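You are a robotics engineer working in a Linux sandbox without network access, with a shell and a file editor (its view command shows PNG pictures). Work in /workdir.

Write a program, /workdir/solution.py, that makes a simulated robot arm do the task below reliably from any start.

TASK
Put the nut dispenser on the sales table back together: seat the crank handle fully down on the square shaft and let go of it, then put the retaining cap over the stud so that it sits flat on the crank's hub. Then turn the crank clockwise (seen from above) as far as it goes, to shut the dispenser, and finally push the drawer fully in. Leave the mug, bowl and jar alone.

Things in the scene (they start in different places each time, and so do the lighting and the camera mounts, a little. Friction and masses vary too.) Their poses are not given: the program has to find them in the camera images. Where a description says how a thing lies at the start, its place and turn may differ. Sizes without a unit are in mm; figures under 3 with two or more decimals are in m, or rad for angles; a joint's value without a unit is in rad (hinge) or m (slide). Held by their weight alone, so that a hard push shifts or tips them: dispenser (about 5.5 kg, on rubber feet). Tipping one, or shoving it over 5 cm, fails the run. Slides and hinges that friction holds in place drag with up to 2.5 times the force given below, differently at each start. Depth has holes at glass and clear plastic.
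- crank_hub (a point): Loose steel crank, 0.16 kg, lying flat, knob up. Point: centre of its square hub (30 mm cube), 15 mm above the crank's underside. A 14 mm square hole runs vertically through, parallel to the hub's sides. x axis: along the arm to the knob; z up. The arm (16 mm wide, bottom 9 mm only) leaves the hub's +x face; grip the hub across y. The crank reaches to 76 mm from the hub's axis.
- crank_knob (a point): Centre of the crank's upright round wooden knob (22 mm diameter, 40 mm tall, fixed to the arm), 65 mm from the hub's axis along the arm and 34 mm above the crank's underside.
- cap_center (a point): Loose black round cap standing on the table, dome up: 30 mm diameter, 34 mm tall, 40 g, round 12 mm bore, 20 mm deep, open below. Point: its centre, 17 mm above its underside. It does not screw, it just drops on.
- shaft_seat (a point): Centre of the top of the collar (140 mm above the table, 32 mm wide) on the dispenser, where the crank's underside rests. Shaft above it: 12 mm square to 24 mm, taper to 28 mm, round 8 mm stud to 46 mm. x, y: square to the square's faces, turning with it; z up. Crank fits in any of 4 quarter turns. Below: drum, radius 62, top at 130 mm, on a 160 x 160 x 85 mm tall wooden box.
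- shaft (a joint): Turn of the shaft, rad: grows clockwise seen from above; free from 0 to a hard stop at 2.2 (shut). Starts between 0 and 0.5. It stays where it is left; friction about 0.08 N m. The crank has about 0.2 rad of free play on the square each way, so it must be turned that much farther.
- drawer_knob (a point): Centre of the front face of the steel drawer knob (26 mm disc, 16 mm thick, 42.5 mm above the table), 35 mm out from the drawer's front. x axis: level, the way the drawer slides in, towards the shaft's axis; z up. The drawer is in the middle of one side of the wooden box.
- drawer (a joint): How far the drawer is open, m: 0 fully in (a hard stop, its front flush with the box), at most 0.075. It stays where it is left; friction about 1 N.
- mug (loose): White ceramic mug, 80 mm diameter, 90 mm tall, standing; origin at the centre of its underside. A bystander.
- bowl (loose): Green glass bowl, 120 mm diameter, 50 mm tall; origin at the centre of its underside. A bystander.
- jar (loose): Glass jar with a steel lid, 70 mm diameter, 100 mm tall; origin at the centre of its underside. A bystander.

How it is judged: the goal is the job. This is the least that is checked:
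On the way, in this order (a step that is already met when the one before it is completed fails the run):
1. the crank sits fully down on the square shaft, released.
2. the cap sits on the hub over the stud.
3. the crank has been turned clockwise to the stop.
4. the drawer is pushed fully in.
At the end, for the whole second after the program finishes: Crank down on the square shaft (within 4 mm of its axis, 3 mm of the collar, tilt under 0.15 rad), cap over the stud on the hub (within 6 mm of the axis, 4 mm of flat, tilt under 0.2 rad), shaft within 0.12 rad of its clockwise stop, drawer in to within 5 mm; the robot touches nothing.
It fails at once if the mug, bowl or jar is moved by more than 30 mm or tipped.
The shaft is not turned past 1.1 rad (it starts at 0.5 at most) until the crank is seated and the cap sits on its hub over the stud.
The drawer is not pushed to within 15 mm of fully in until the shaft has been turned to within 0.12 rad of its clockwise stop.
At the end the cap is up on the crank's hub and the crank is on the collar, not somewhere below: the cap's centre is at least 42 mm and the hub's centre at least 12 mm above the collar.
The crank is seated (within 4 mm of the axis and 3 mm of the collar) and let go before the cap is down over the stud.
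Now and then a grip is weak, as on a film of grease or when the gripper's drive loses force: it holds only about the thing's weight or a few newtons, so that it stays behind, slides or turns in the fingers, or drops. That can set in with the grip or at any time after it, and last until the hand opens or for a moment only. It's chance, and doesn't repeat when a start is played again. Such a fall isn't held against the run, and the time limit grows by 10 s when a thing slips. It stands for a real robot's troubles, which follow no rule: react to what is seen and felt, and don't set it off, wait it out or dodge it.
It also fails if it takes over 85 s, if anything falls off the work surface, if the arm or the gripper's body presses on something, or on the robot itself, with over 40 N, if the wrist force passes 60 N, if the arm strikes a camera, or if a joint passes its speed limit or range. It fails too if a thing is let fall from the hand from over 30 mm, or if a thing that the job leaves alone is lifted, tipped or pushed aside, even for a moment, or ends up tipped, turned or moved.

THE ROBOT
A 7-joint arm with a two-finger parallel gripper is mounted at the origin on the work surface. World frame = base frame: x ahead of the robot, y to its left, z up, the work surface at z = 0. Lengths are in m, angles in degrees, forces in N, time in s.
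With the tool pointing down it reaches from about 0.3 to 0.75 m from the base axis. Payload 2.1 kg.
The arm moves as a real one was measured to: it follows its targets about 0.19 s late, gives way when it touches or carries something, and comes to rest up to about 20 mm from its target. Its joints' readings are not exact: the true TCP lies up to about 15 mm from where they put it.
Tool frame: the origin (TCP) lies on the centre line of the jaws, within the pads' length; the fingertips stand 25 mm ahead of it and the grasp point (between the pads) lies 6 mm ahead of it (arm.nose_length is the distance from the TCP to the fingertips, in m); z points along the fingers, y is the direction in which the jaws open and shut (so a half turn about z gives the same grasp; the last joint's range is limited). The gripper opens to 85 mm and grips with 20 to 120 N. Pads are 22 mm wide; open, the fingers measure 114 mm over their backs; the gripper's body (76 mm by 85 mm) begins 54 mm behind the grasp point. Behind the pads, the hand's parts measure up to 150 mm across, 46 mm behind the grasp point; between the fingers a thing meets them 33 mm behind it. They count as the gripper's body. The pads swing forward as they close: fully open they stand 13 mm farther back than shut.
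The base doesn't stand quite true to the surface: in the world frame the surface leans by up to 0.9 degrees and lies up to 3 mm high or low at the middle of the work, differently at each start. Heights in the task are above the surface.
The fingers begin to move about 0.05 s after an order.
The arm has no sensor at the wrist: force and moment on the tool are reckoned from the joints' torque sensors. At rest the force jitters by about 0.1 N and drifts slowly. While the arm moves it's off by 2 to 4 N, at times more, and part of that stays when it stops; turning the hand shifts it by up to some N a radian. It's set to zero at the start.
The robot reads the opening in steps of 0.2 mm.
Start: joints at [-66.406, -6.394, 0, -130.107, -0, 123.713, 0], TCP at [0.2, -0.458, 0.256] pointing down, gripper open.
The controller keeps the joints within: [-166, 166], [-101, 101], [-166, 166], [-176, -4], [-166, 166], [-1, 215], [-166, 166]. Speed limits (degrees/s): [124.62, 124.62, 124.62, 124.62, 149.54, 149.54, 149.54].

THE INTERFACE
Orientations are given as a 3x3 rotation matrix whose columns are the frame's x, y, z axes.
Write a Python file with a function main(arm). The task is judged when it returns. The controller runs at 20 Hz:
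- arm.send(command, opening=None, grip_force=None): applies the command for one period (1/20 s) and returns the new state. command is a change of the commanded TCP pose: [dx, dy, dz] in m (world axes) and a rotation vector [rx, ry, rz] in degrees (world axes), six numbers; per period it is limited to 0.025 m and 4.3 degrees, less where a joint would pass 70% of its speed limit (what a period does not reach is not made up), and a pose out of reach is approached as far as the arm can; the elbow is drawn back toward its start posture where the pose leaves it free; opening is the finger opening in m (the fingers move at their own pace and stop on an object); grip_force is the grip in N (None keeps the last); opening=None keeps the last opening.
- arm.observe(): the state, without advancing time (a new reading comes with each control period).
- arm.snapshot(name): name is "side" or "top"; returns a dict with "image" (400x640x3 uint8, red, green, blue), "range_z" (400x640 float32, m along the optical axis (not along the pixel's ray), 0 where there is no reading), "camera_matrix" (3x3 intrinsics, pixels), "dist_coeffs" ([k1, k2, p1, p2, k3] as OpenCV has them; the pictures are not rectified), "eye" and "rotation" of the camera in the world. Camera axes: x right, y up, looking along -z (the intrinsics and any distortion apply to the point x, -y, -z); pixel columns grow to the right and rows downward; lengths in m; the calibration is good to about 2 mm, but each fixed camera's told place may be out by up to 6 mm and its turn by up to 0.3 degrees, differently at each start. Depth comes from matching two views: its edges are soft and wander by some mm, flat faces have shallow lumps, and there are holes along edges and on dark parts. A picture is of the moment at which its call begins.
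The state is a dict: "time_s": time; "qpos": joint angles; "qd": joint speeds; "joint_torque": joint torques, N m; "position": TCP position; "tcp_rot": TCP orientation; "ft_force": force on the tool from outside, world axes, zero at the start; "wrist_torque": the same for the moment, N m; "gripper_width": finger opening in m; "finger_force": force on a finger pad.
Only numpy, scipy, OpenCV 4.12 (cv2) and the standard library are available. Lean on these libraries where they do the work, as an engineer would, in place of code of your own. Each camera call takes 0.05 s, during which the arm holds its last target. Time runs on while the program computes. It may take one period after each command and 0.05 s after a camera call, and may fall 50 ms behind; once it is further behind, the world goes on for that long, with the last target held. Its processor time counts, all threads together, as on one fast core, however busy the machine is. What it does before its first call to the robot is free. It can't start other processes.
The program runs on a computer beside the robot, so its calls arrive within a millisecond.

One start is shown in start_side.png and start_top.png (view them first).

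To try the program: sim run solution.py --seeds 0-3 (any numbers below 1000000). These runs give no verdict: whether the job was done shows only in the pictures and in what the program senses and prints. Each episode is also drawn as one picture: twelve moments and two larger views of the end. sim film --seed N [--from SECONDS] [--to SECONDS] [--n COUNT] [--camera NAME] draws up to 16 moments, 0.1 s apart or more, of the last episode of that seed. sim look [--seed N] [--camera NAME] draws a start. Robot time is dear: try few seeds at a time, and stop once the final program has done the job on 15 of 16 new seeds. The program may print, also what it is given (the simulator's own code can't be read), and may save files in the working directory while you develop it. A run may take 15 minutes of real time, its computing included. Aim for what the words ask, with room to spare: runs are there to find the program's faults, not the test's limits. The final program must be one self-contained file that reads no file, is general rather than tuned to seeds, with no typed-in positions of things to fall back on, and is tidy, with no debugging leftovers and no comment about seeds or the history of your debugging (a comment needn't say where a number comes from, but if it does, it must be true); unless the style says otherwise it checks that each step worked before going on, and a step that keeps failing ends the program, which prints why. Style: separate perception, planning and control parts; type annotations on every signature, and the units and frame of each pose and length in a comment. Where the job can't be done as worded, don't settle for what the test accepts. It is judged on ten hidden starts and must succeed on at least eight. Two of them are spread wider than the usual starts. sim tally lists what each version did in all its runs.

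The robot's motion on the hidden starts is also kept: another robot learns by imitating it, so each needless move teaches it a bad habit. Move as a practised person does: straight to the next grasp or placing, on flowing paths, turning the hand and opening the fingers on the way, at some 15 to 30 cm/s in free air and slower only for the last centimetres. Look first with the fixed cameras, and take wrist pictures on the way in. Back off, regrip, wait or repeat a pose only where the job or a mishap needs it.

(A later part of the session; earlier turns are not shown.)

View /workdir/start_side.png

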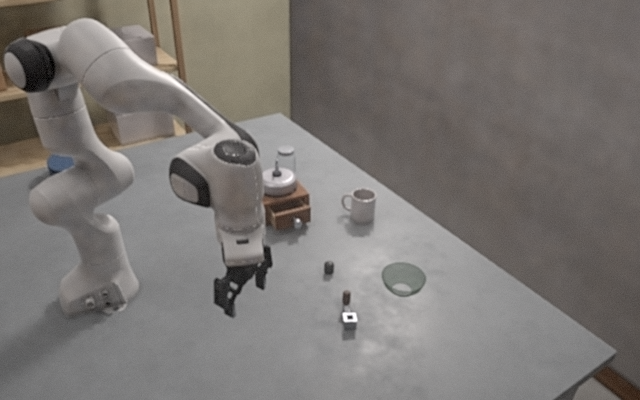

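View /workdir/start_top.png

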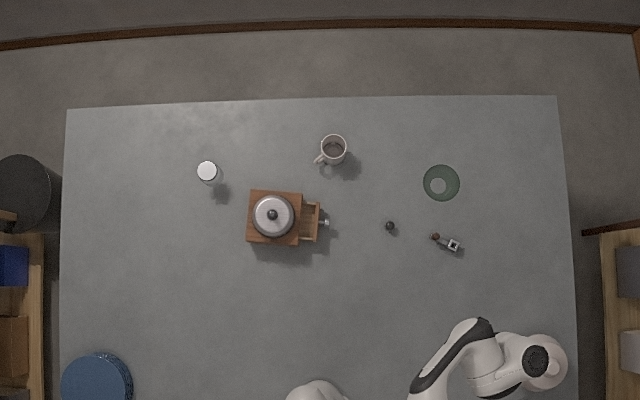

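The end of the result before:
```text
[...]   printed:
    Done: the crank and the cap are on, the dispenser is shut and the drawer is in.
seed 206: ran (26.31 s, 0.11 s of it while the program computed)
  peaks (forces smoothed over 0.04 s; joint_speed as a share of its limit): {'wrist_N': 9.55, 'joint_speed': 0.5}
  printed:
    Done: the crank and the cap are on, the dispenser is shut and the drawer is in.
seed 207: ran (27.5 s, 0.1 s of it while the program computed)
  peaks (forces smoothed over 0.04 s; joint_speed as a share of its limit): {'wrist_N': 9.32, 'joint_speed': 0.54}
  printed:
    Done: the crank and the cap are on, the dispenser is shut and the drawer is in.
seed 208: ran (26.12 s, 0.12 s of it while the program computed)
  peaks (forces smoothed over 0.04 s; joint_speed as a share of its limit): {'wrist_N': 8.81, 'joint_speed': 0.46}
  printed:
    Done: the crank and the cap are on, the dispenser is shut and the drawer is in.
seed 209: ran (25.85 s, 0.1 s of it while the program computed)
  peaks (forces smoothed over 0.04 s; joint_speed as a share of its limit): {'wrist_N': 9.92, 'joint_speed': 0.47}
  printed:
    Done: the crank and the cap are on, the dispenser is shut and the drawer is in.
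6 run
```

```bash
cd /workdir && sim run solution.py --seeds 210-214 | grep -v drawn; ls -t pics | head -12
```

```text
seed 210: ran (24.92 s, 0.12 s of it while the program computed)
  peaks (forces smoothed over 0.04 s; joint_speed as a share of its limit): {'wrist_N': 8.84, 'joint_speed': 0.47}
  printed:
    Done: the crank and the cap are on, the dispenser is shut and the drawer is in.
seed 211: ran (26.15 s, 0.1 s of it while the program computed)
  peaks (forces smoothed over 0.04 s; joint_speed as a share of its limit): {'wrist_N': 8.84, 'joint_speed': 0.46}
  printed:
    Done: the crank and the cap are on, the dispenser is shut and the drawer is in.
seed 212: ran (24.74 s, 0.09 s of it while the program computed)
  peaks (forces smoothed over 0.04 s; joint_speed as a share of its limit): {'wrist_N': 9.27, 'joint_speed': 0.45}
  printed:
    Done: the crank and the cap are on, the dispenser is shut and the drawer is in.
seed 213: ran (26.69 s, 0.09 s of it while the program computed)
  peaks (forces smoothed over 0.04 s; joint_speed as a share of its limit): {'wrist_N': 9.5, 'joint_speed': 0.49}
  printed:
    Done: the crank and the cap are on, the dispenser is shut and the drawer is in.
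seed 214: ran (25.9 s, 0.1 s of it while the program computed)
  peaks (forces smoothed over 0.04 s; joint_speed as a share of its limit): {'wrist_N': 8.52, 'joint_speed': 0.45}
  printed:
    Done: the crank and the cap are on, the dispenser is shut and the drawer is in.
5 run
film_140_214.png
film_140_213.png
film_140_212.png
film_140_211.png
film_140_210.png
film_135_209.png
film_135_208.png
film_135_207.png
film_135_206.png
film_135_205.png
film_135_204.png
film_129_203.png
```

```bash
cd /workdir && sim run solution.py --seeds 215-219 | grep -v drawn
cat > t30.py <<'E'
import cv2,glob,numpy as np,sys
def tiles(seed):
    f=sorted(glob.glob(f'pics/film_*_{seed}.png'))[-1]; im=cv2.imread(f)
    out=[]
    for part in (im[675:,:600],im[675:,600:]):
        p=part.astype(float); red=(p[...,2]-p[...,1])/(p[...,2]+p[...,1]+10)
        m=(red>0.13).astype(np.float32)
        if len(out)==0: m[330:]=0; m[:,:50]=0; m[:,540:]=0
        else: m[:150]=0; m[:,:150]=0
        m=cv2.GaussianBlur(m,(0,0),15); r,c=np.unravel_index(m.argmax(),m.shape)
        out.append(cv2.resize(cv2.getRectSubPix(part,(110,110),(float(c),float(r-(0 if len(out)==0 else 20)))),(385,385),interpolation=cv2.INTER_CUBIC))
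    t=np.hstack(out); t=(255*(t/255.)**0.75).astype(np.uint8); cv2.putText(t,str(seed),(5,22),0,0.8,(0,255,255),2); return t
for n,s0 in (('a',204),('b',212)):
    T=[tiles(s) for s in range(s0,s0+8)]
    cv2.imwrite(n+'.png',np.vstack([np.hstack(T[i:i+2]) for i in range(0,8,2)]))
E
python3 t30.py
```

View /workdir/a.png

View /workdir/b.png

```text
seed 215: ran (25.74 s, 0.09 s of it while the program computed)
  peaks (forces smoothed over 0.04 s; joint_speed as a share of its limit): {'wrist_N': 9.03, 'joint_speed': 0.47}
  printed:
    Done: the crank and the cap are on, the dispenser is shut and the drawer is in.
seed 216: ran (28.89 s, 0.14 s of it while the program computed)
  peaks (forces smoothed over 0.04 s; joint_speed as a share of its limit): {'wrist_N': 9.67, 'joint_speed': 0.52}
  printed:
    Done: the crank and the cap are on, the dispenser is shut and the drawer is in.
seed 217: ran (26.87 s, 0.12 s of it while the program computed)
  peaks (forces smoothed over 0.04 s; joint_speed as a share of its limit): {'wrist_N': 8.75, 'joint_speed': 0.45}
  printed:
    Done: the crank and the cap are on, the dispenser is shut and the drawer is in.
seed 218: ran (26.31 s, 0.11 s of it while the program computed)
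  peaks (forces smoothed over 0.04 s; joint_speed as a share of its limit): {'wrist_N': 8.74, 'joint_speed': 0.51}
  printed:
    Done: the crank and the cap are on, the dispenser is shut and the drawer is in.
seed 219: ran (25.99 s, 0.09 s of it while the program computed)
  peaks (forces smoothed over 0.04 s; joint_speed as a share of its limit): {'wrist_N': 8.66, 'joint_speed': 0.42}
  printed:
    Done: the crank and the cap are on, the dispenser is shut and the drawer is in.
5 run
```

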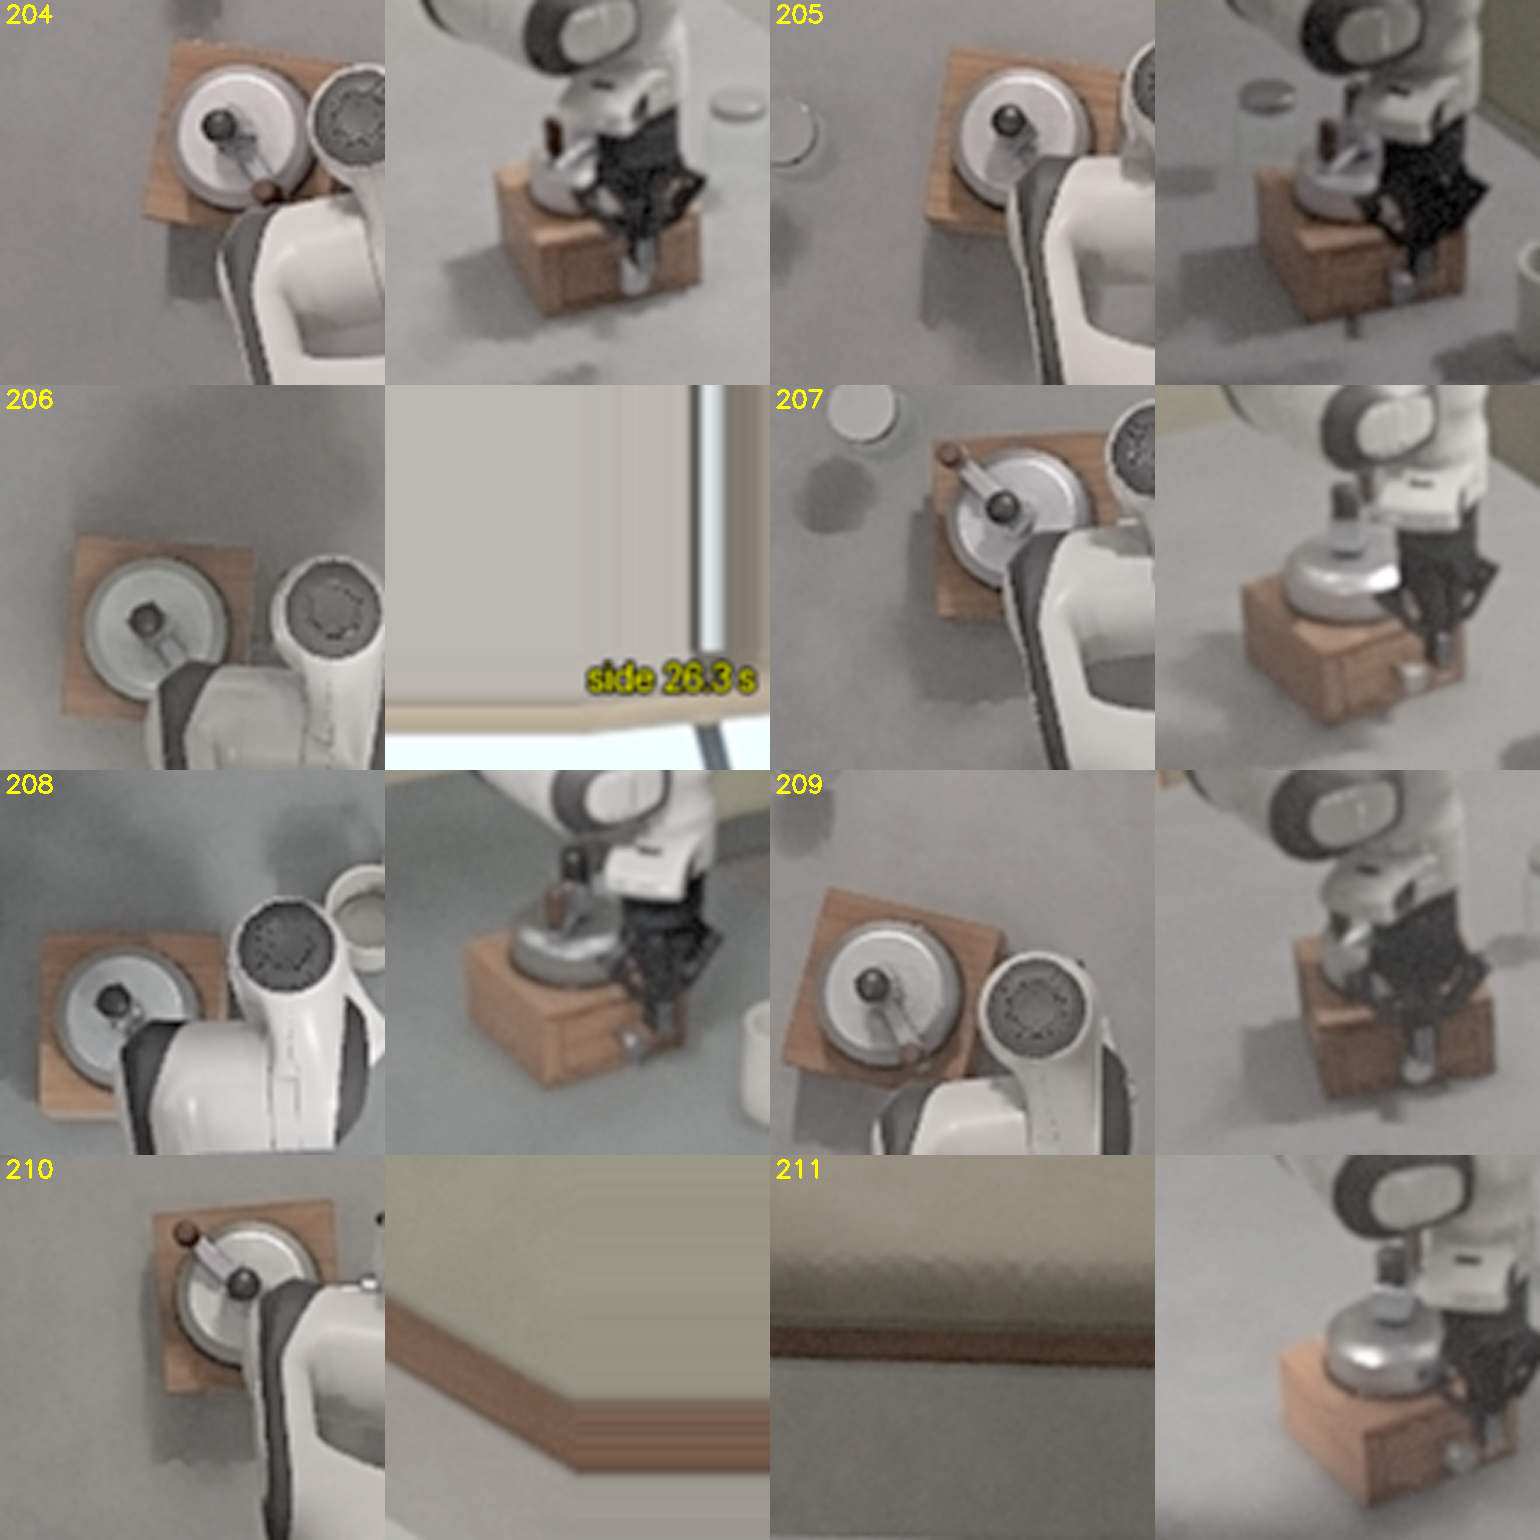

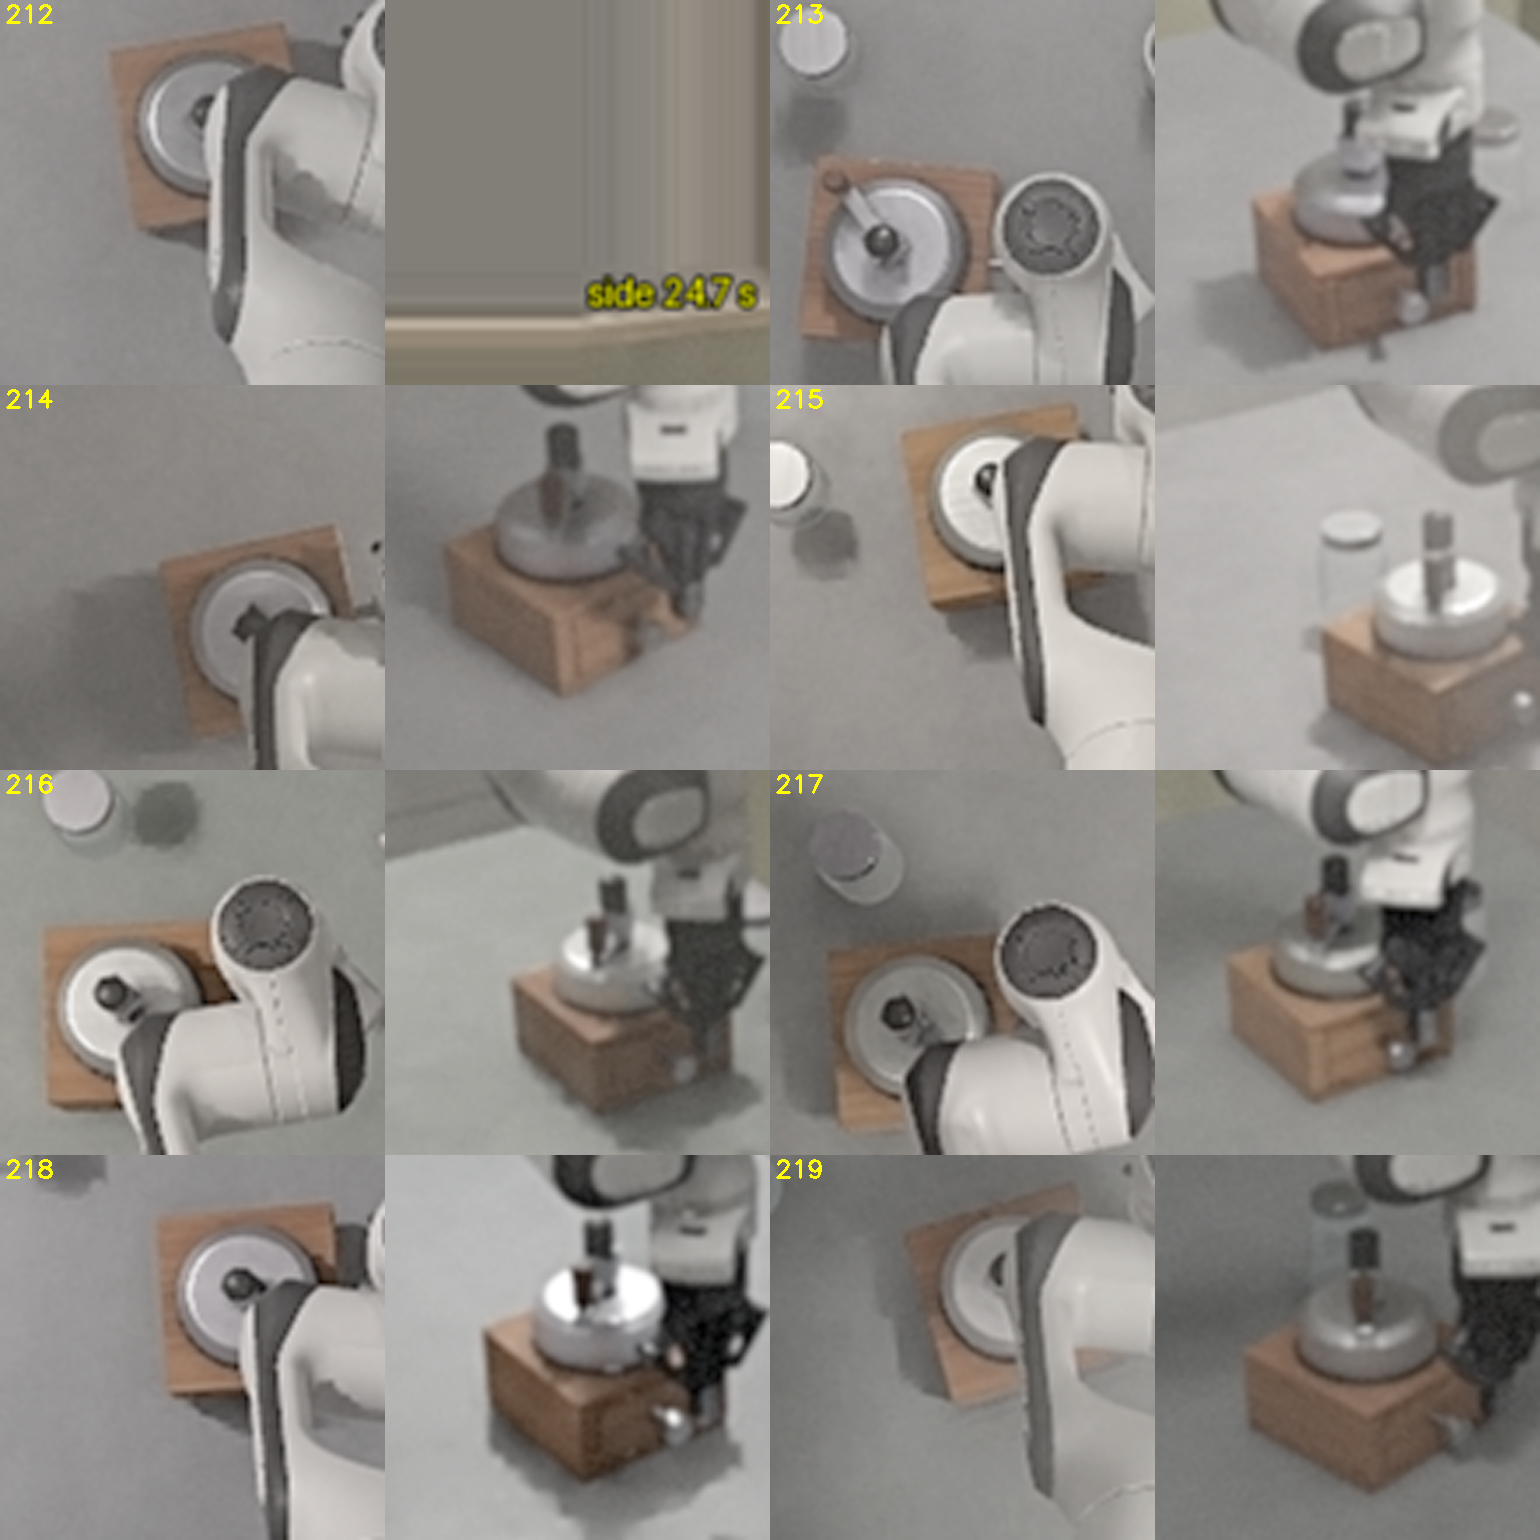

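```bash
cd /workdir && python3 -c "
import cv2,glob,numpy as np
T=[cv2.imread(glob.glob(f'pics/film_*_{s}.png')[-1])[675:] for s in (206,210,211,212)]
cv2.imwrite('a.png',np.vstack(T))"; sim tally | tail -25; md5sum solution.py
```

View /workdir/a.png

```text
versions 1-4: 22 runs
version 5, devrun.py: 4 runs, on seeds 1-4; peak wrist force 13 N, highest fall 0 mm, largest shift of a thing to be left alone 0 mm
version 6, devrun.py: 8 runs, on seeds 5-12; peak wrist force 13 N, highest fall 0 mm, largest shift of a thing to be left alone 0 mm
version 7, devrun.py: 3 runs, on seeds 13-15; peak wrist force 11 N, highest fall 119 mm, largest shift of a thing to be left alone 0 mm
version 8, devrun.py: 5 runs, on seeds 16-20; peak wrist force 11 N, highest fall 105 mm, largest shift of a thing to be left alone 0 mm
version 9, grab.py: 64 runs, on seeds 100-163; peak wrist force 0 N, highest fall 0 mm, largest shift of a thing to be left alone 0 mm
version 10, devrun.py: 3 runs, on seeds 18-20; peak wrist force 34 N, highest fall 109 mm, largest shift of a thing to be left alone 0 mm
version 11, devrun.py: 4 runs, on seeds 21-24; peak wrist force 12 N, highest fall 114 mm, largest shift of a thing to be left alone 0 mm
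version 12, devrun.py: 2 runs, on seeds 25-26; peak wrist force 10 N, highest fall 86 mm, largest shift of a thing to be left alone 0 mm
version 13, devoff.py: 2 runs, on seeds 16,20; peak wrist force 22 N, highest fall 21 mm, largest shift of a thing to be left alone 0 mm
version 14, devrun.py: 8 runs, on seeds 26-33; peak wrist force 10 N, highest fall 0 mm, largest shift of a thing to be left alone 0 mm
version 15, solution.py: 4 runs, on seeds 200-203; peak wrist force 10 N, highest fall 0 mm, largest shift of a thing to be left alone 0 mm
version 16, solution.py as it stands: 16 runs, on seeds 204-219; peak wrist force 10 N, highest fall 0 mm, largest shift of a thing to be left alone 1 mm
f961396e67c622aa13d5a59d68c35d3f  solution.py
```

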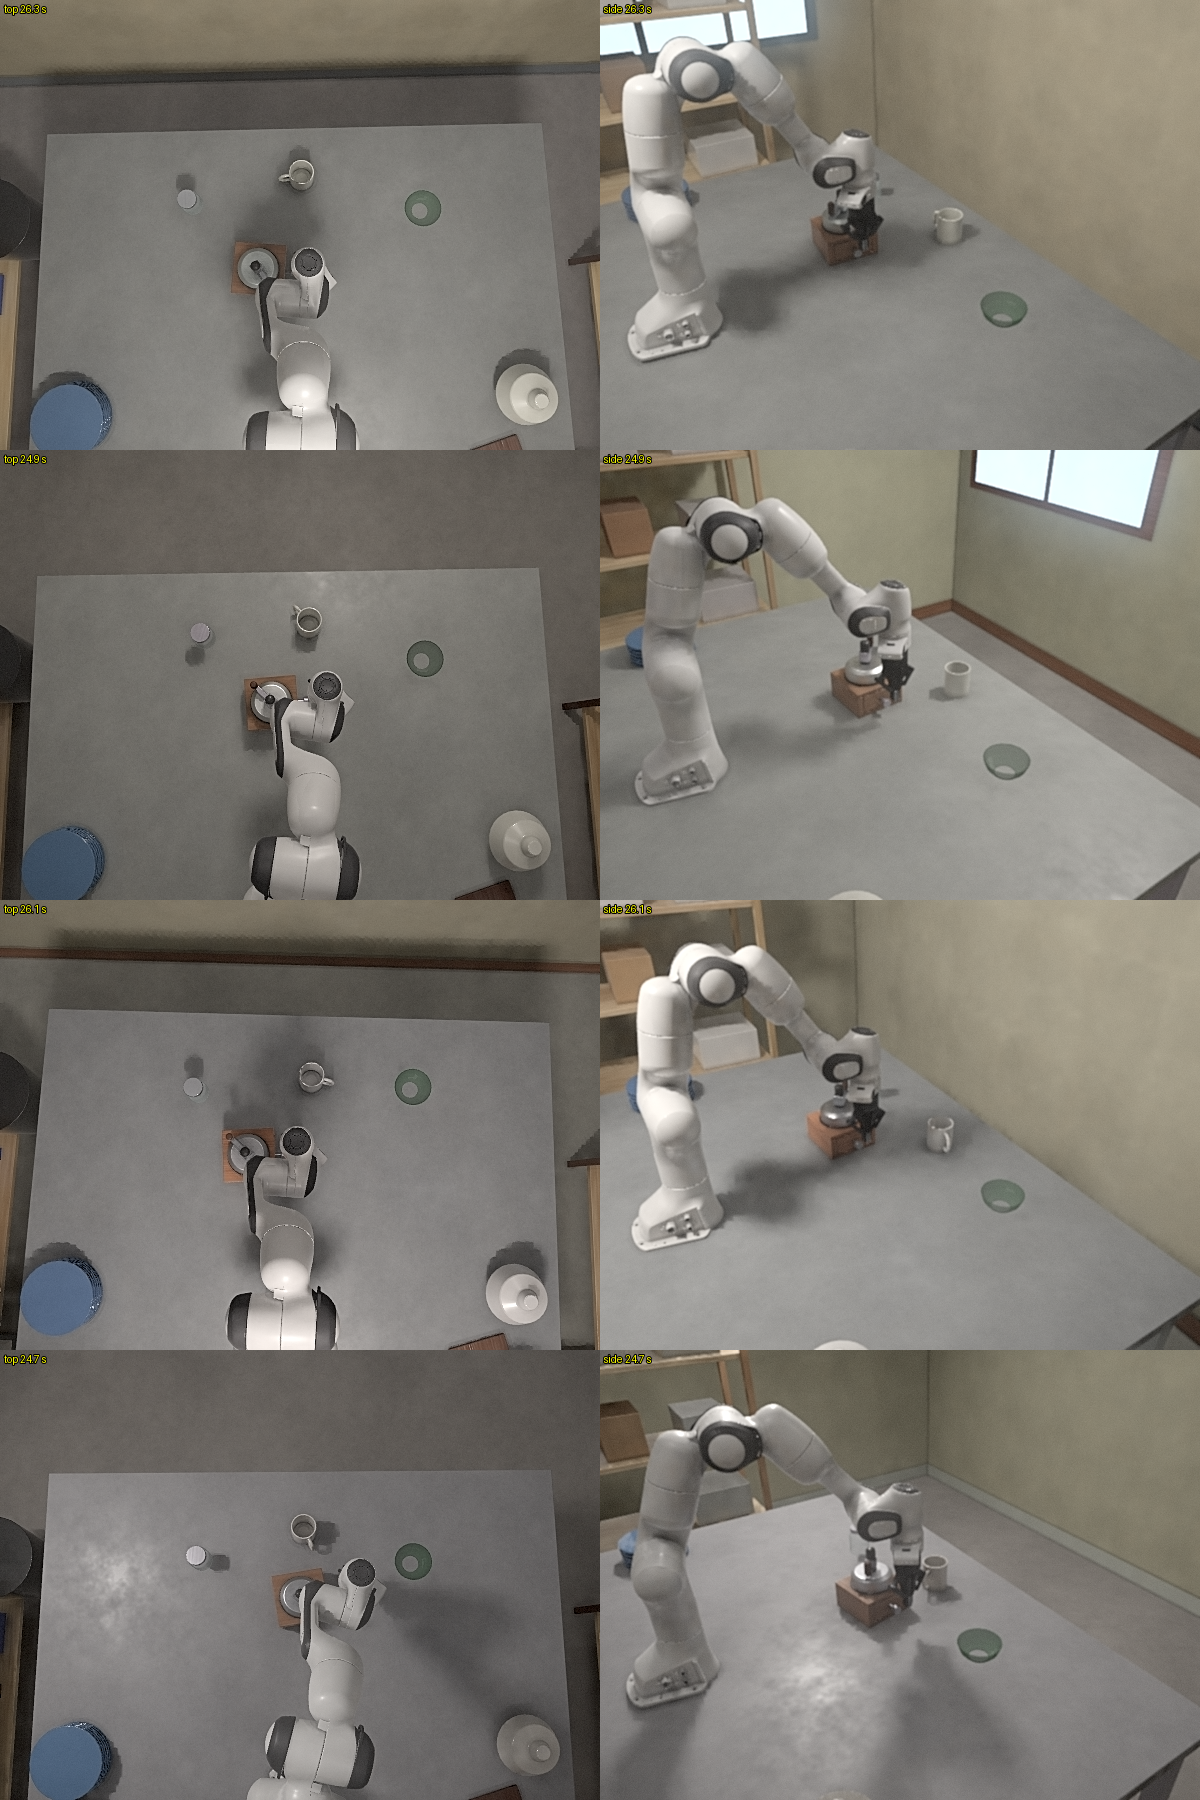

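```bash
cd /workdir && sim tally --help 2>&1 | head -20; sim film --help | head -20; cat t16.py | head -40
python3 -c "
import cv2,glob,numpy as np
T=[]
for s in range(204,220):
    t=cv2.imread(glob.glob(f'pics/film_*_{s}.png')[-1])[675+100:675+330,120:500].copy(); cv2.putText(t,str(s),(5,22),0,0.8,(0,255,255),2); T.append(t)
cv2.imwrite('a.png',np.vstack([np.hstack(T[i:i+4]) for i in range(0,16,4)]))"
```

View /workdir/a.png

```text
usage: sim tally [-h] [program]

positional arguments:
  program

options:
  -h, --help  show this help message and exit
usage: sim film [-h] [--seed SEED] [--from START] [--to STOP] [--n N]
                [--camera CAMERA]

options:
  -h, --help       show this help message and exit
  --seed SEED
  --from START
  --to STOP
  --n N
  --camera CAMERA
from t14 import *; from plant import Plant
S.NOTE=lambda *a:None; out=[]
for i,top,side in D:
    j=S.Job.__new__(S.Job); j.scene=sc=S.Scene(top,side); j.estimate=e=sc.estimate; j.hand=S.Hand(Plant(),e); row=[]
    for part in (S.CRANK,S.CAP):
        g=j.plan_grasp(part); pl=e.table().local(e.standing(part.state).p); d=np.linalg.norm(sc.obstacles[:,:2]-pl[:2],axis=1)
        row+=[S.hand_clearance(sc.obstacles[d>.03],pl+(0,0,.007),g.take_yaw,g.opening)*1e3,g.opening*1e3,np.degrees(g.take_yaw),np.degrees(g.put_yaw)]; sc.forget(part); j.hand.aim=S.Aim(e.seat(),g.put_yaw)
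    dp=sc.dispenser; st=S.vec(*e.x[24:26],0)+S.heading(dp.facing)*(.126+dp.opening+.014); o=sc.obstacles[~dp.covers(sc.obstacles[:,:2]-e.x[24:26],.049)]; y,h=S.plan_push(st,dp.facing,-2,o); row+=[S.hand_clearance(o,st+(0,0,h),y,0)*1e3,np.degrees(y-dp.facing),h*1e3]
    if min(row[0],row[4],row[8])<17 or row[1]<60 or row[5]<56 or row[9] or abs(row[6]-row[7])>1: print(i,np.round(row).astype(int))
```

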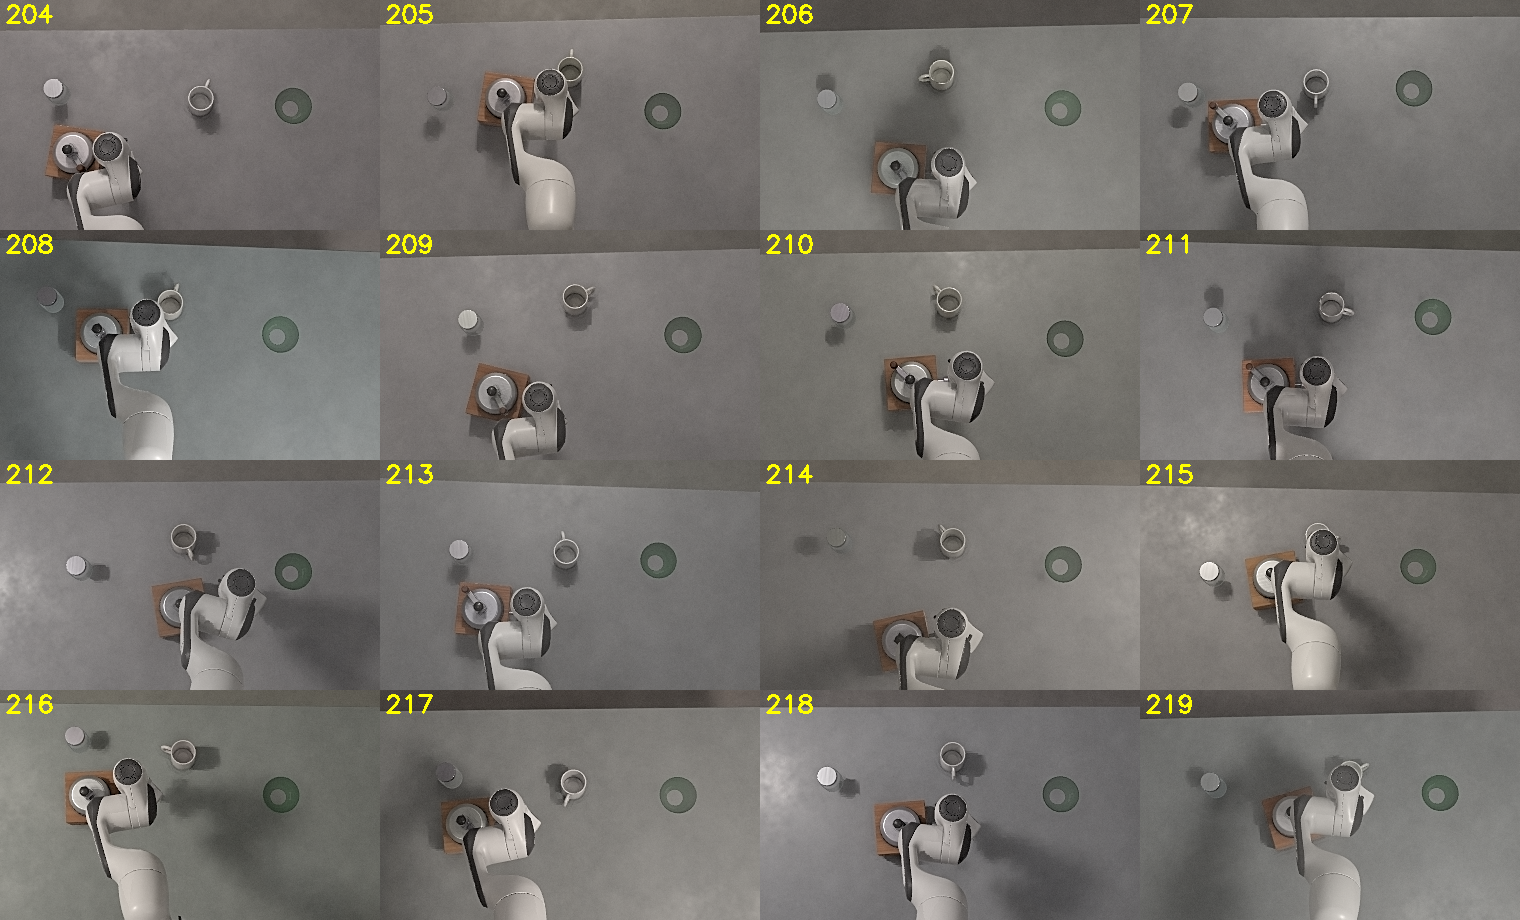

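```bash
cd /workdir && sim film --seed 215 --from 22 --to 25.7 --n 12 --camera side; for s in 205 208 215 219; do sim look --seed $s --camera top; done
```

```text
picture: /workdir/pics/part_1_215.png
picture: /workdir/pics/look_1.png
picture: /workdir/pics/look_2.png
picture: /workdir/pics/look_3.png
picture: /workdir/pics/look_4.png
```

```bash
cd /workdir && python3 -c "
import cv2,numpy as np
T=[cv2.imread(f'pics/look_{i}.png') for i in range(1,5)];print(T[0].shape)
h,w=T[0].shape[:2]
T=[cv2.resize(t[int(h*.25):int(h*.7),int(w*.28):int(w*.78)],(800,int(800*h*.45/(w*.5))),interpolation=cv2.INTER_CUBIC) for t in T]
cv2.imwrite('a.png',np.vstack([np.hstack(T[:2]),np.hstack(T[2:])]))"
```

View /workdir/a.png

View /workdir/pics/part_1_215.png

```text
(400, 640, 3)
```

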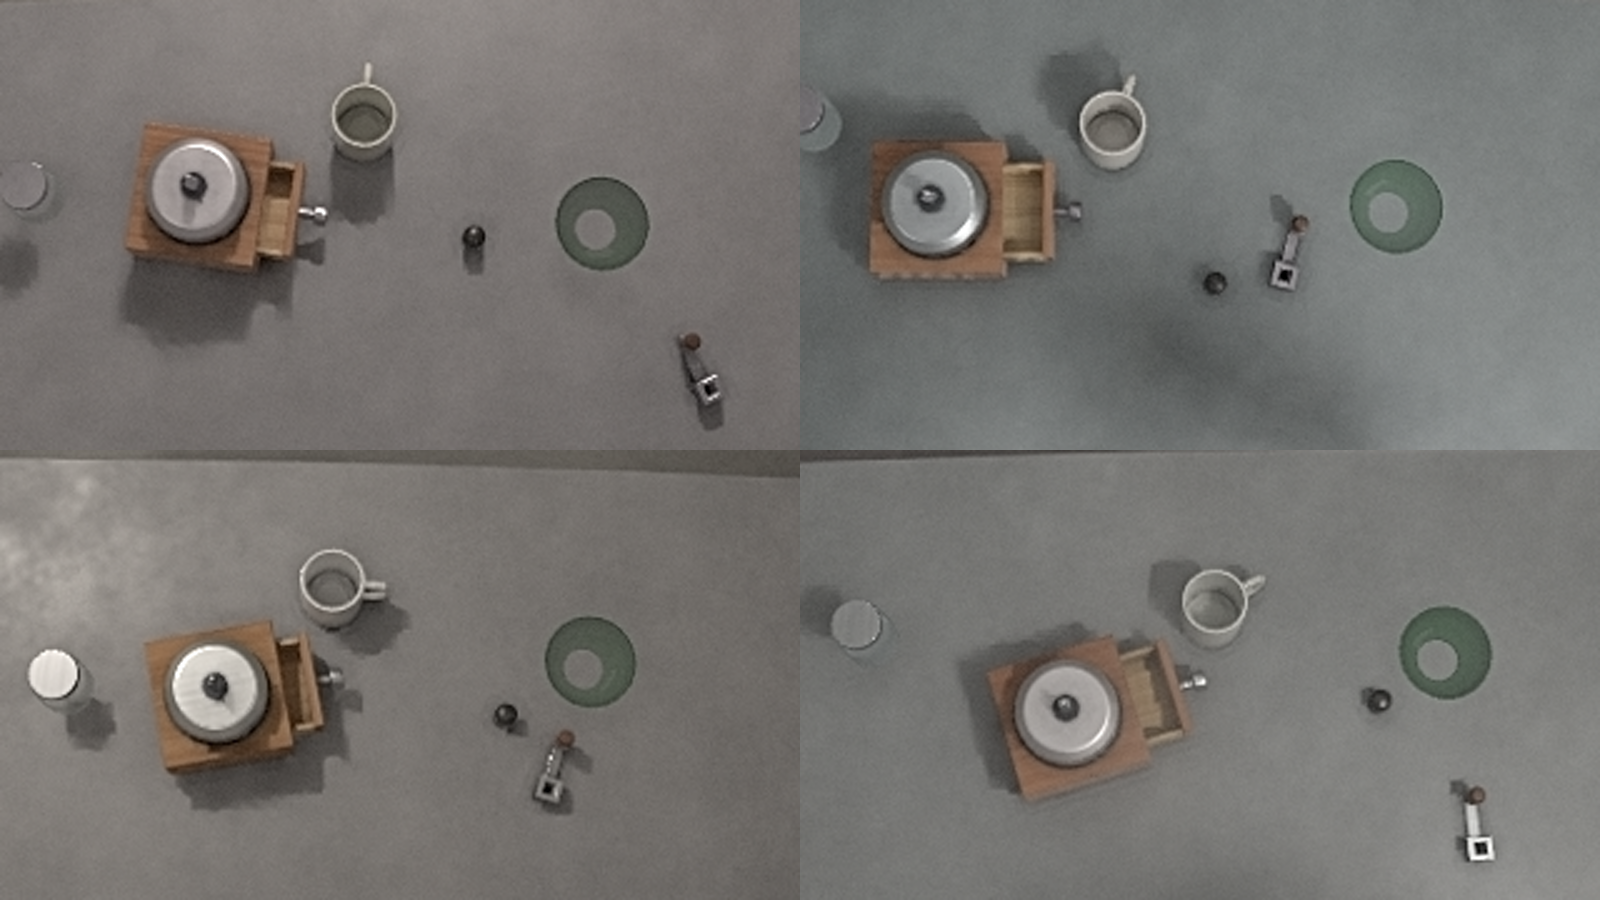

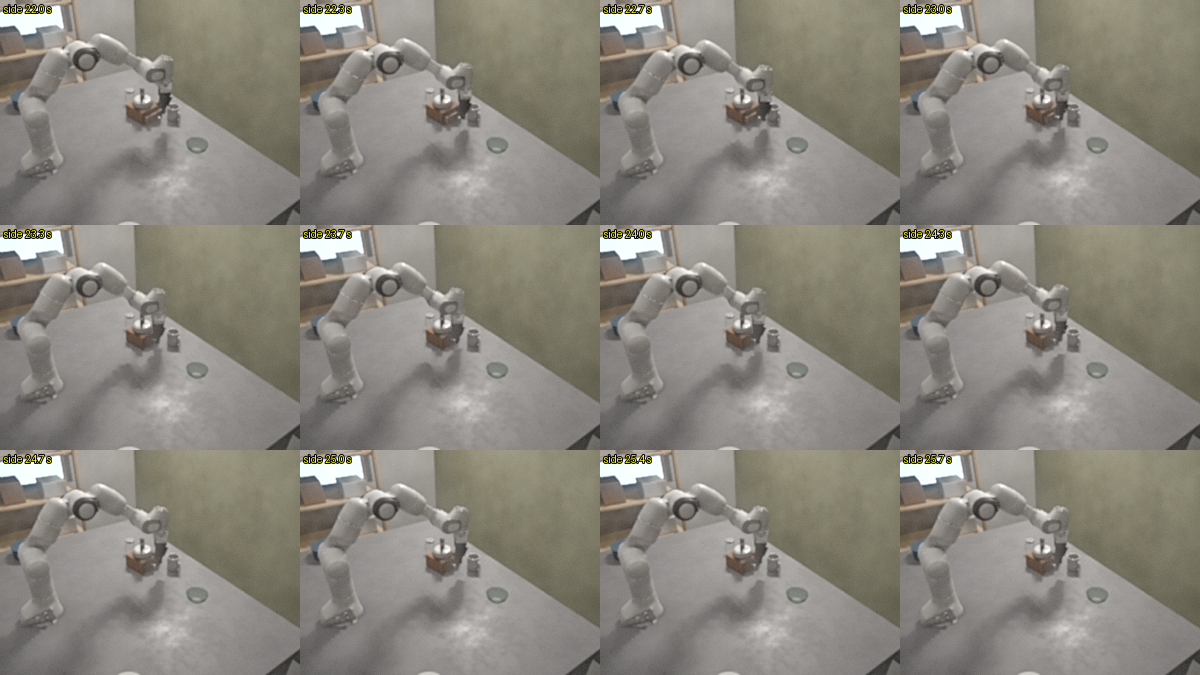

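```bash
cd /workdir && sim run devrun.py --seeds 219 | grep -v drawn; sim tally | tail -1; cat t14.py | head -20
```

```text
seed 219: ran (26.08 s, 0.08 s of it while the program computed)
  peaks (forces smoothed over 0.04 s; joint_speed as a share of its limit): {'wrist_N': 8.64, 'joint_speed': 0.42}
  printed:
      0.2 survey -1.31 0.056 [ 0.614   0.0727  0.633  -0.3184  0.4424 -0.4343  0.0826]
      2.8 grip 0.029 [0.0006 0.0003 0.0321]
      7.1 inside [-0.0001 -0.001  -0.    ] 0.0
      8.3 down  [-0.0006 -0.001  -0.0004] search 0.0 twist 0.0 held [ 0.0003 -0.      0.0322  0.0001]
      8.5 extra 0.0
     12.0 grip 0.0274 [0.0014 0.0009 0.0343]
     15.6 inside [-0.0001 -0.0006 -0.    ] 0.0
     16.2 down  [ 0.0008 -0.0006 -0.0006] search 0.0 twist 0.0 held [ 0.002  -0.      0.0332  0.    ]
     17.8 extra 0.0
     20.3 stop -0.2233 -0.5317 6.4419
     23.9 shut -0.0004 -0.0207 6.6887 0.0 0.0325
    Done: the crank and the cap are on, the dispenser is shut and the drawer is in.
    data/r16980.80.pkl
1 run
version 17, devrun.py: 1 runs, on seeds 219; peak wrist force 9 N, highest fall 0 mm, largest shift of a thing to be left alone 0 mm
from u import *; from dev import *; import time
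V=lambda s:S.View.of(s[0],s[2],s[1]); D=[]
for i in [*range(16),*range(100,164)]:
    d=load(i); D.append((i,*[S.View.of(n,d[n][0],d['state']) for n in('top','side')]))
for f in ('15346.90','15367.72','15377.15','15377.42','15361.43'):
    sn=pickle.load(open(f'data/r{f}.pkl','rb'))['snap']; D.append((f,V(sn[0]),V(sn[1])))
if __name__=='__main__':
  T=[]; M=[]; X=[]; G=[]; Q=[]
  for i,top,side in D:
    TILES.clear(); ROWS.clear(); sc=S.Scene(top,side); e=sc.estimate; sc_=[r[2] for r in ROWS]
    if len(sc.located)<2 or not all(r[3] for r in ROWS): print(i,sc.located,np.round(sc_,2),[r[3] for r in ROWS])
    else: M.append(sc_); X.append([*e.x[24:30],np.degrees(sc.dispenser.facing),sc.dispenser.opening])
    if len(sc.located)==2: fl=sc.find_fallen(top,side,S.CAP); G.append(sc.dbg[0]-sc.dbg[1].max())
    c=sc.dbg2[1]; o=[x[0] for x in c if np.hypot(x[1]-c[0][1],x[2]-c[0][2])>.004]; Q.append((c[0][0],o[0] if o else 0,sc.dbg2[2]))
    im=np.clip(top.colour*1.2,0,255).astype(np.uint8); c=e.camera(top); pt=lambda p:tuple(c.project(p).round().astype(int).tolist())
    cv2.line(im,pt(e.standing(e.CRANK).apply([0,0,.03])),pt(e.standing(e.CRANK).apply([.065,0,.05])),(255,0,0)); cv2.circle(im,pt(e.standing(e.CAP).apply([0,0,.02])),8,(0,255,255))
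    cv2.line(im,pt(e.seat()),pt(e.standing(e.SHAFT).apply(S.heading(sc.dispenser.facing)*(.115+sc.dispenser.opening)+(0,0,.0425))),(0,0,255)); im=im[130:310,200:480].copy(); cv2.putText(im,str(i),(2,12),0,.4,(255,255,0)); T.append(im)
  print(np.min(M,0),np.min(X,0),np.max(X,0),np.sort(G).round(2),sep='\n'); sheet('a.png',7,T[16:58]); sheet('b.png',7,T[58:])
  Q=np.array(Q); print(np.sort(Q[:,0])[:8],np.sort(Q[:,1])[-8:],np.sort(Q[:,0]-Q[:,1])[:8],np.sort(Q[:,2])[:8],sep='\n')
  for f in ('15377.15','15377.42'):
```

```bash
cd /workdir && sim run devrun.py --seeds 215 | grep -v drawn|tail -5; sim tally | tail -1
cat > t31.py <<'E'
import sys,pickle,numpy as np,solution as S
from scipy.spatial import ConvexHull
for f in sys.argv[1:]:
    R=pickle.load(open(f,'rb')); V=lambda s:S.View.of(s[0],s[2],s[1])
    sc=S.Scene(V(R['snap'][0]),V(R['snap'][1])); e=sc.estimate
    sc.forget(S.CRANK); sc.forget(S.CAP)
    o=sc.obstacles[~sc.dispenser.covers(sc.obstacles[:,:2]-e.x[24:26],.049)]; ow=e.table().apply(o)
    e.x=R['notes'][-1][2]; rows=[]
    for st,*_ in R['log']:
        q=np.radians(st['qpos']); t=e.tool(q); l=t.local(ow); near=np.linalg.norm(l,axis=1)<0.2
        if not near.any(): continue
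        best=(1,)
        for k,s in enumerate(S.gripper_shapes(min(st['gripper_width'],.085))):
            eq=ConvexHull(s).equations; d=(l[near]@eq[:,:3].T+eq[:,3]).max(1); i=d.argmin()
            if d[i]<best[0]: best=(d[i],k,o[near][i].round(3))
        rows.append((best[0],st['time_s'],best[1:],np.round(st['ft_force'],1)))
    print(f)
    for r in sorted(rows,key=lambda r:r[0])[:6]: print(round(r[0]*1e3,1),*r[1:])
E
python3 t31.py $(ls -t data/r*.pkl | head -2)
```

```text
     20.7 stop -0.2635 -0.5964 6.3488
     24.1 shut -0.0009 -0.0234 6.7739 0.0 0.0325
    Done: the crank and the cap are on, the dispenser is shut and the drawer is in.
    data/r17016.46.pkl
1 run
version 17, devrun.py: 2 runs, on seeds 215,219; peak wrist force 10 N, highest fall 0 mm, largest shift of a thing to be left alone 0 mm
data/r17016.46.pkl
32.8 12.5 (3, array([ 0.649, -0.316,  0.05 ], dtype=float32)) [-2.3 -0.2 -2.1]
33.3 12.55 (5, array([ 0.646, -0.319,  0.05 ], dtype=float32)) [-2.1 -0.  -1.9]
33.4 12.45 (3, array([ 0.649, -0.316,  0.05 ], dtype=float32)) [-3.  -0.  -1.6]
33.5 12.4 (3, array([ 0.646, -0.319,  0.05 ], dtype=float32)) [-3.3  0.2 -1.7]
33.9 12.35 (3, array([ 0.646, -0.319,  0.05 ], dtype=float32)) [-2.7 -0.1 -1. ]
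34.3 12.05 (3, array([ 0.646, -0.319,  0.05 ], dtype=float32)) [-2.5 -0.2 -1. ]
data/r16980.80.pkl
18.5 12.4333 (3, array([ 0.642, -0.355,  0.05 ], dtype=float32)) [ 0.8  0.4 -1.2]
19.0 12.4833 (3, array([ 0.642, -0.355,  0.05 ], dtype=float32)) [ 0.9  0.4 -1.5]
19.3 12.3833 (3, array([ 0.642, -0.355,  0.05 ], dtype=float32)) [ 0.8  1.1 -1.3]
20.3 12.3333 (3, array([ 0.642, -0.355,  0.05 ], dtype=float32)) [ 0.2  1.4 -0.4]
21.0 12.2833 (3, array([ 0.642, -0.355,  0.05 ], dtype=float32)) [ 0.3  1.2 -0.5]
21.2 12.5333 (2, array([ 0.642, -0.355,  0.05 ], dtype=float32)) [ 1.  -0.1 -1.2]
```

```bash
cd /workdir && sed -i 's/for r in sorted(rows,key=lambda r:r\[0\])\[:6\]/for r in sorted([r for r in rows if r[1]>20],key=lambda r:r[0])[:3]/' t31.py && python3 t31.py $(ls -t data/r*.pkl | head -2); for s in $(seq 204 219); do sim look --seed $s --camera top; done | tail -1; python3 -c "
import cv2,numpy as np
T=[]
for k in range(16):
    t=cv2.resize(cv2.imread(f'pics/look_{k+5}.png')[100:310,170:500],None,fx=1.3,fy=1.3,interpolation=cv2.INTER_CUBIC); cv2.putText(t,str(204+k),(5,22),0,0.8,(0,255,255),2); T.append(t)
cv2.imwrite('a.png',np.vstack([np.hstack(T[i:i+4]) for i in range(0,16,4)]))"
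```

View /workdir/a.png

```text
data/r17016.46.pkl
41.2 23.9 (11, array([ 0.756, -0.021,  0.065], dtype=float32)) [ 2.5 -5.2 -1.6]
41.2 23.85 (11, array([ 0.756, -0.021,  0.065], dtype=float32)) [ 1.9 -1.4 -1. ]
41.3 23.8 (11, array([ 0.756, -0.021,  0.065], dtype=float32)) [ 2.5 -1.6 -1.2]
data/r16980.80.pkl
23.5 23.0333 (12, array([ 0.711, -0.104,  0.063], dtype=float32)) [ 1.  -2.4  1.8]
23.5 23.0833 (12, array([ 0.711, -0.104,  0.063], dtype=float32)) [ 1.4 -3.   0.9]
23.6 23.1333 (12, array([ 0.711, -0.104,  0.063], dtype=float32)) [ 1.2 -2.8  0.3]
picture: /workdir/pics/look_20.png
```

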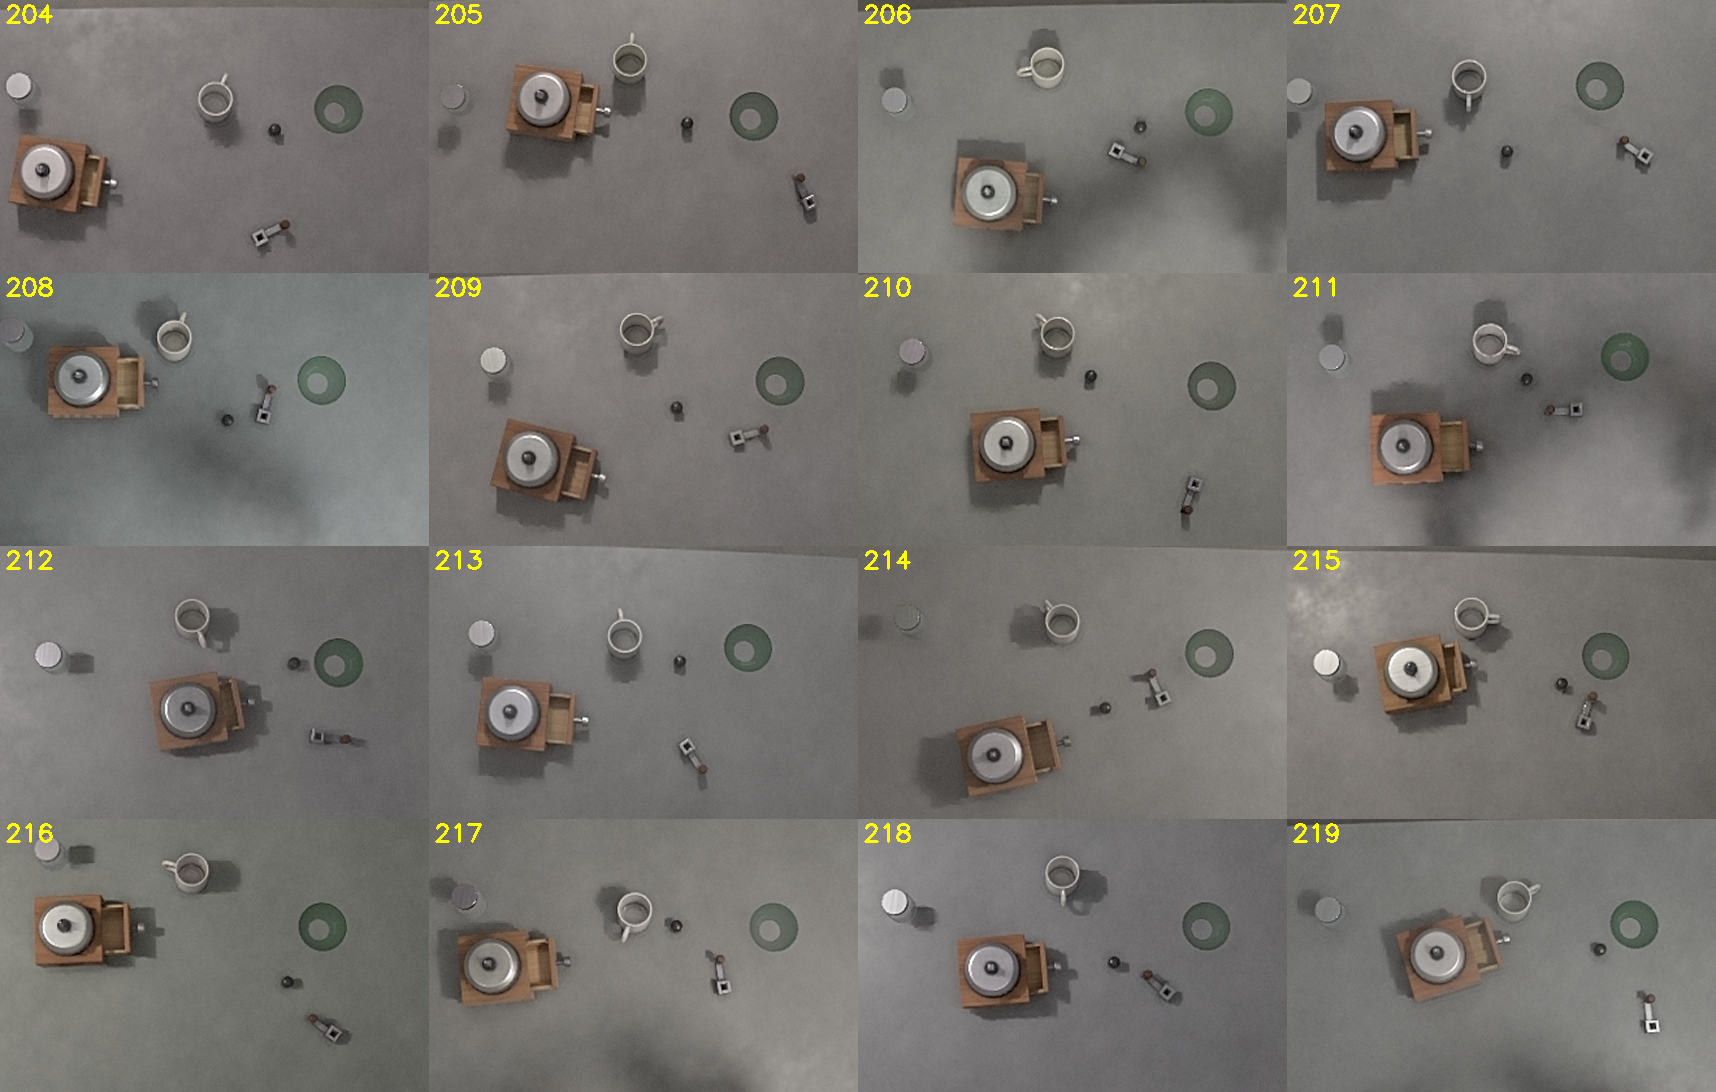

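```bash
cd /workdir && sim run devrun.py --seeds 217 | grep -v drawn|tail -12; sim tally | tail -1; sed -i 's/\[r for r in rows if r\[1\]>20\]/rows/' t31.py; python3 t31.py $(ls -t data/r*.pkl | head -1)
```

```text
      7.5 inside [-0.0001 -0.0013  0.    ] 0.0
      8.9 down  [-0.0003 -0.0025 -0.0017] search 0.0 twist 0.0 held [0.0003 0.     0.0306 0.0079]
      9.1 extra 0.0
     12.7 grip 0.0278 [0.0011 0.0006 0.0345]
     16.5 inside [ 0.0004 -0.001   0.    ] 0.0
     17.1 down  [ 0.001  -0.0007 -0.0023] search 0.0 twist 0.0 held [0.0018 0.     0.0349 0.    ]
     18.8 extra 0.0
     21.2 stop -0.2033 -0.4996 6.5014
     24.8 shut 0.0015 -0.0181 7.1892 0.0 0.0325
    Done: the crank and the cap are on, the dispenser is shut and the drawer is in.
    data/r17078.26.pkl
1 run
version 17, devrun.py: 3 runs, on seeds 215,217,219; peak wrist force 10 N, highest fall 0 mm, largest shift of a thing to be left alone 1 mm
data/r17078.26.pkl
29.7 12.2667 (11, array([ 0.691, -0.081,  0.04 ], dtype=float32)) [ 0.4 -0.7  1.3]
29.7 12.3167 (11, array([ 0.691, -0.081,  0.04 ], dtype=float32)) [ 0.2 -0.9  1.5]
29.7 12.3667 (11, array([ 0.691, -0.081,  0.04 ], dtype=float32)) [ 0.4 -0.6  1.4]
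```

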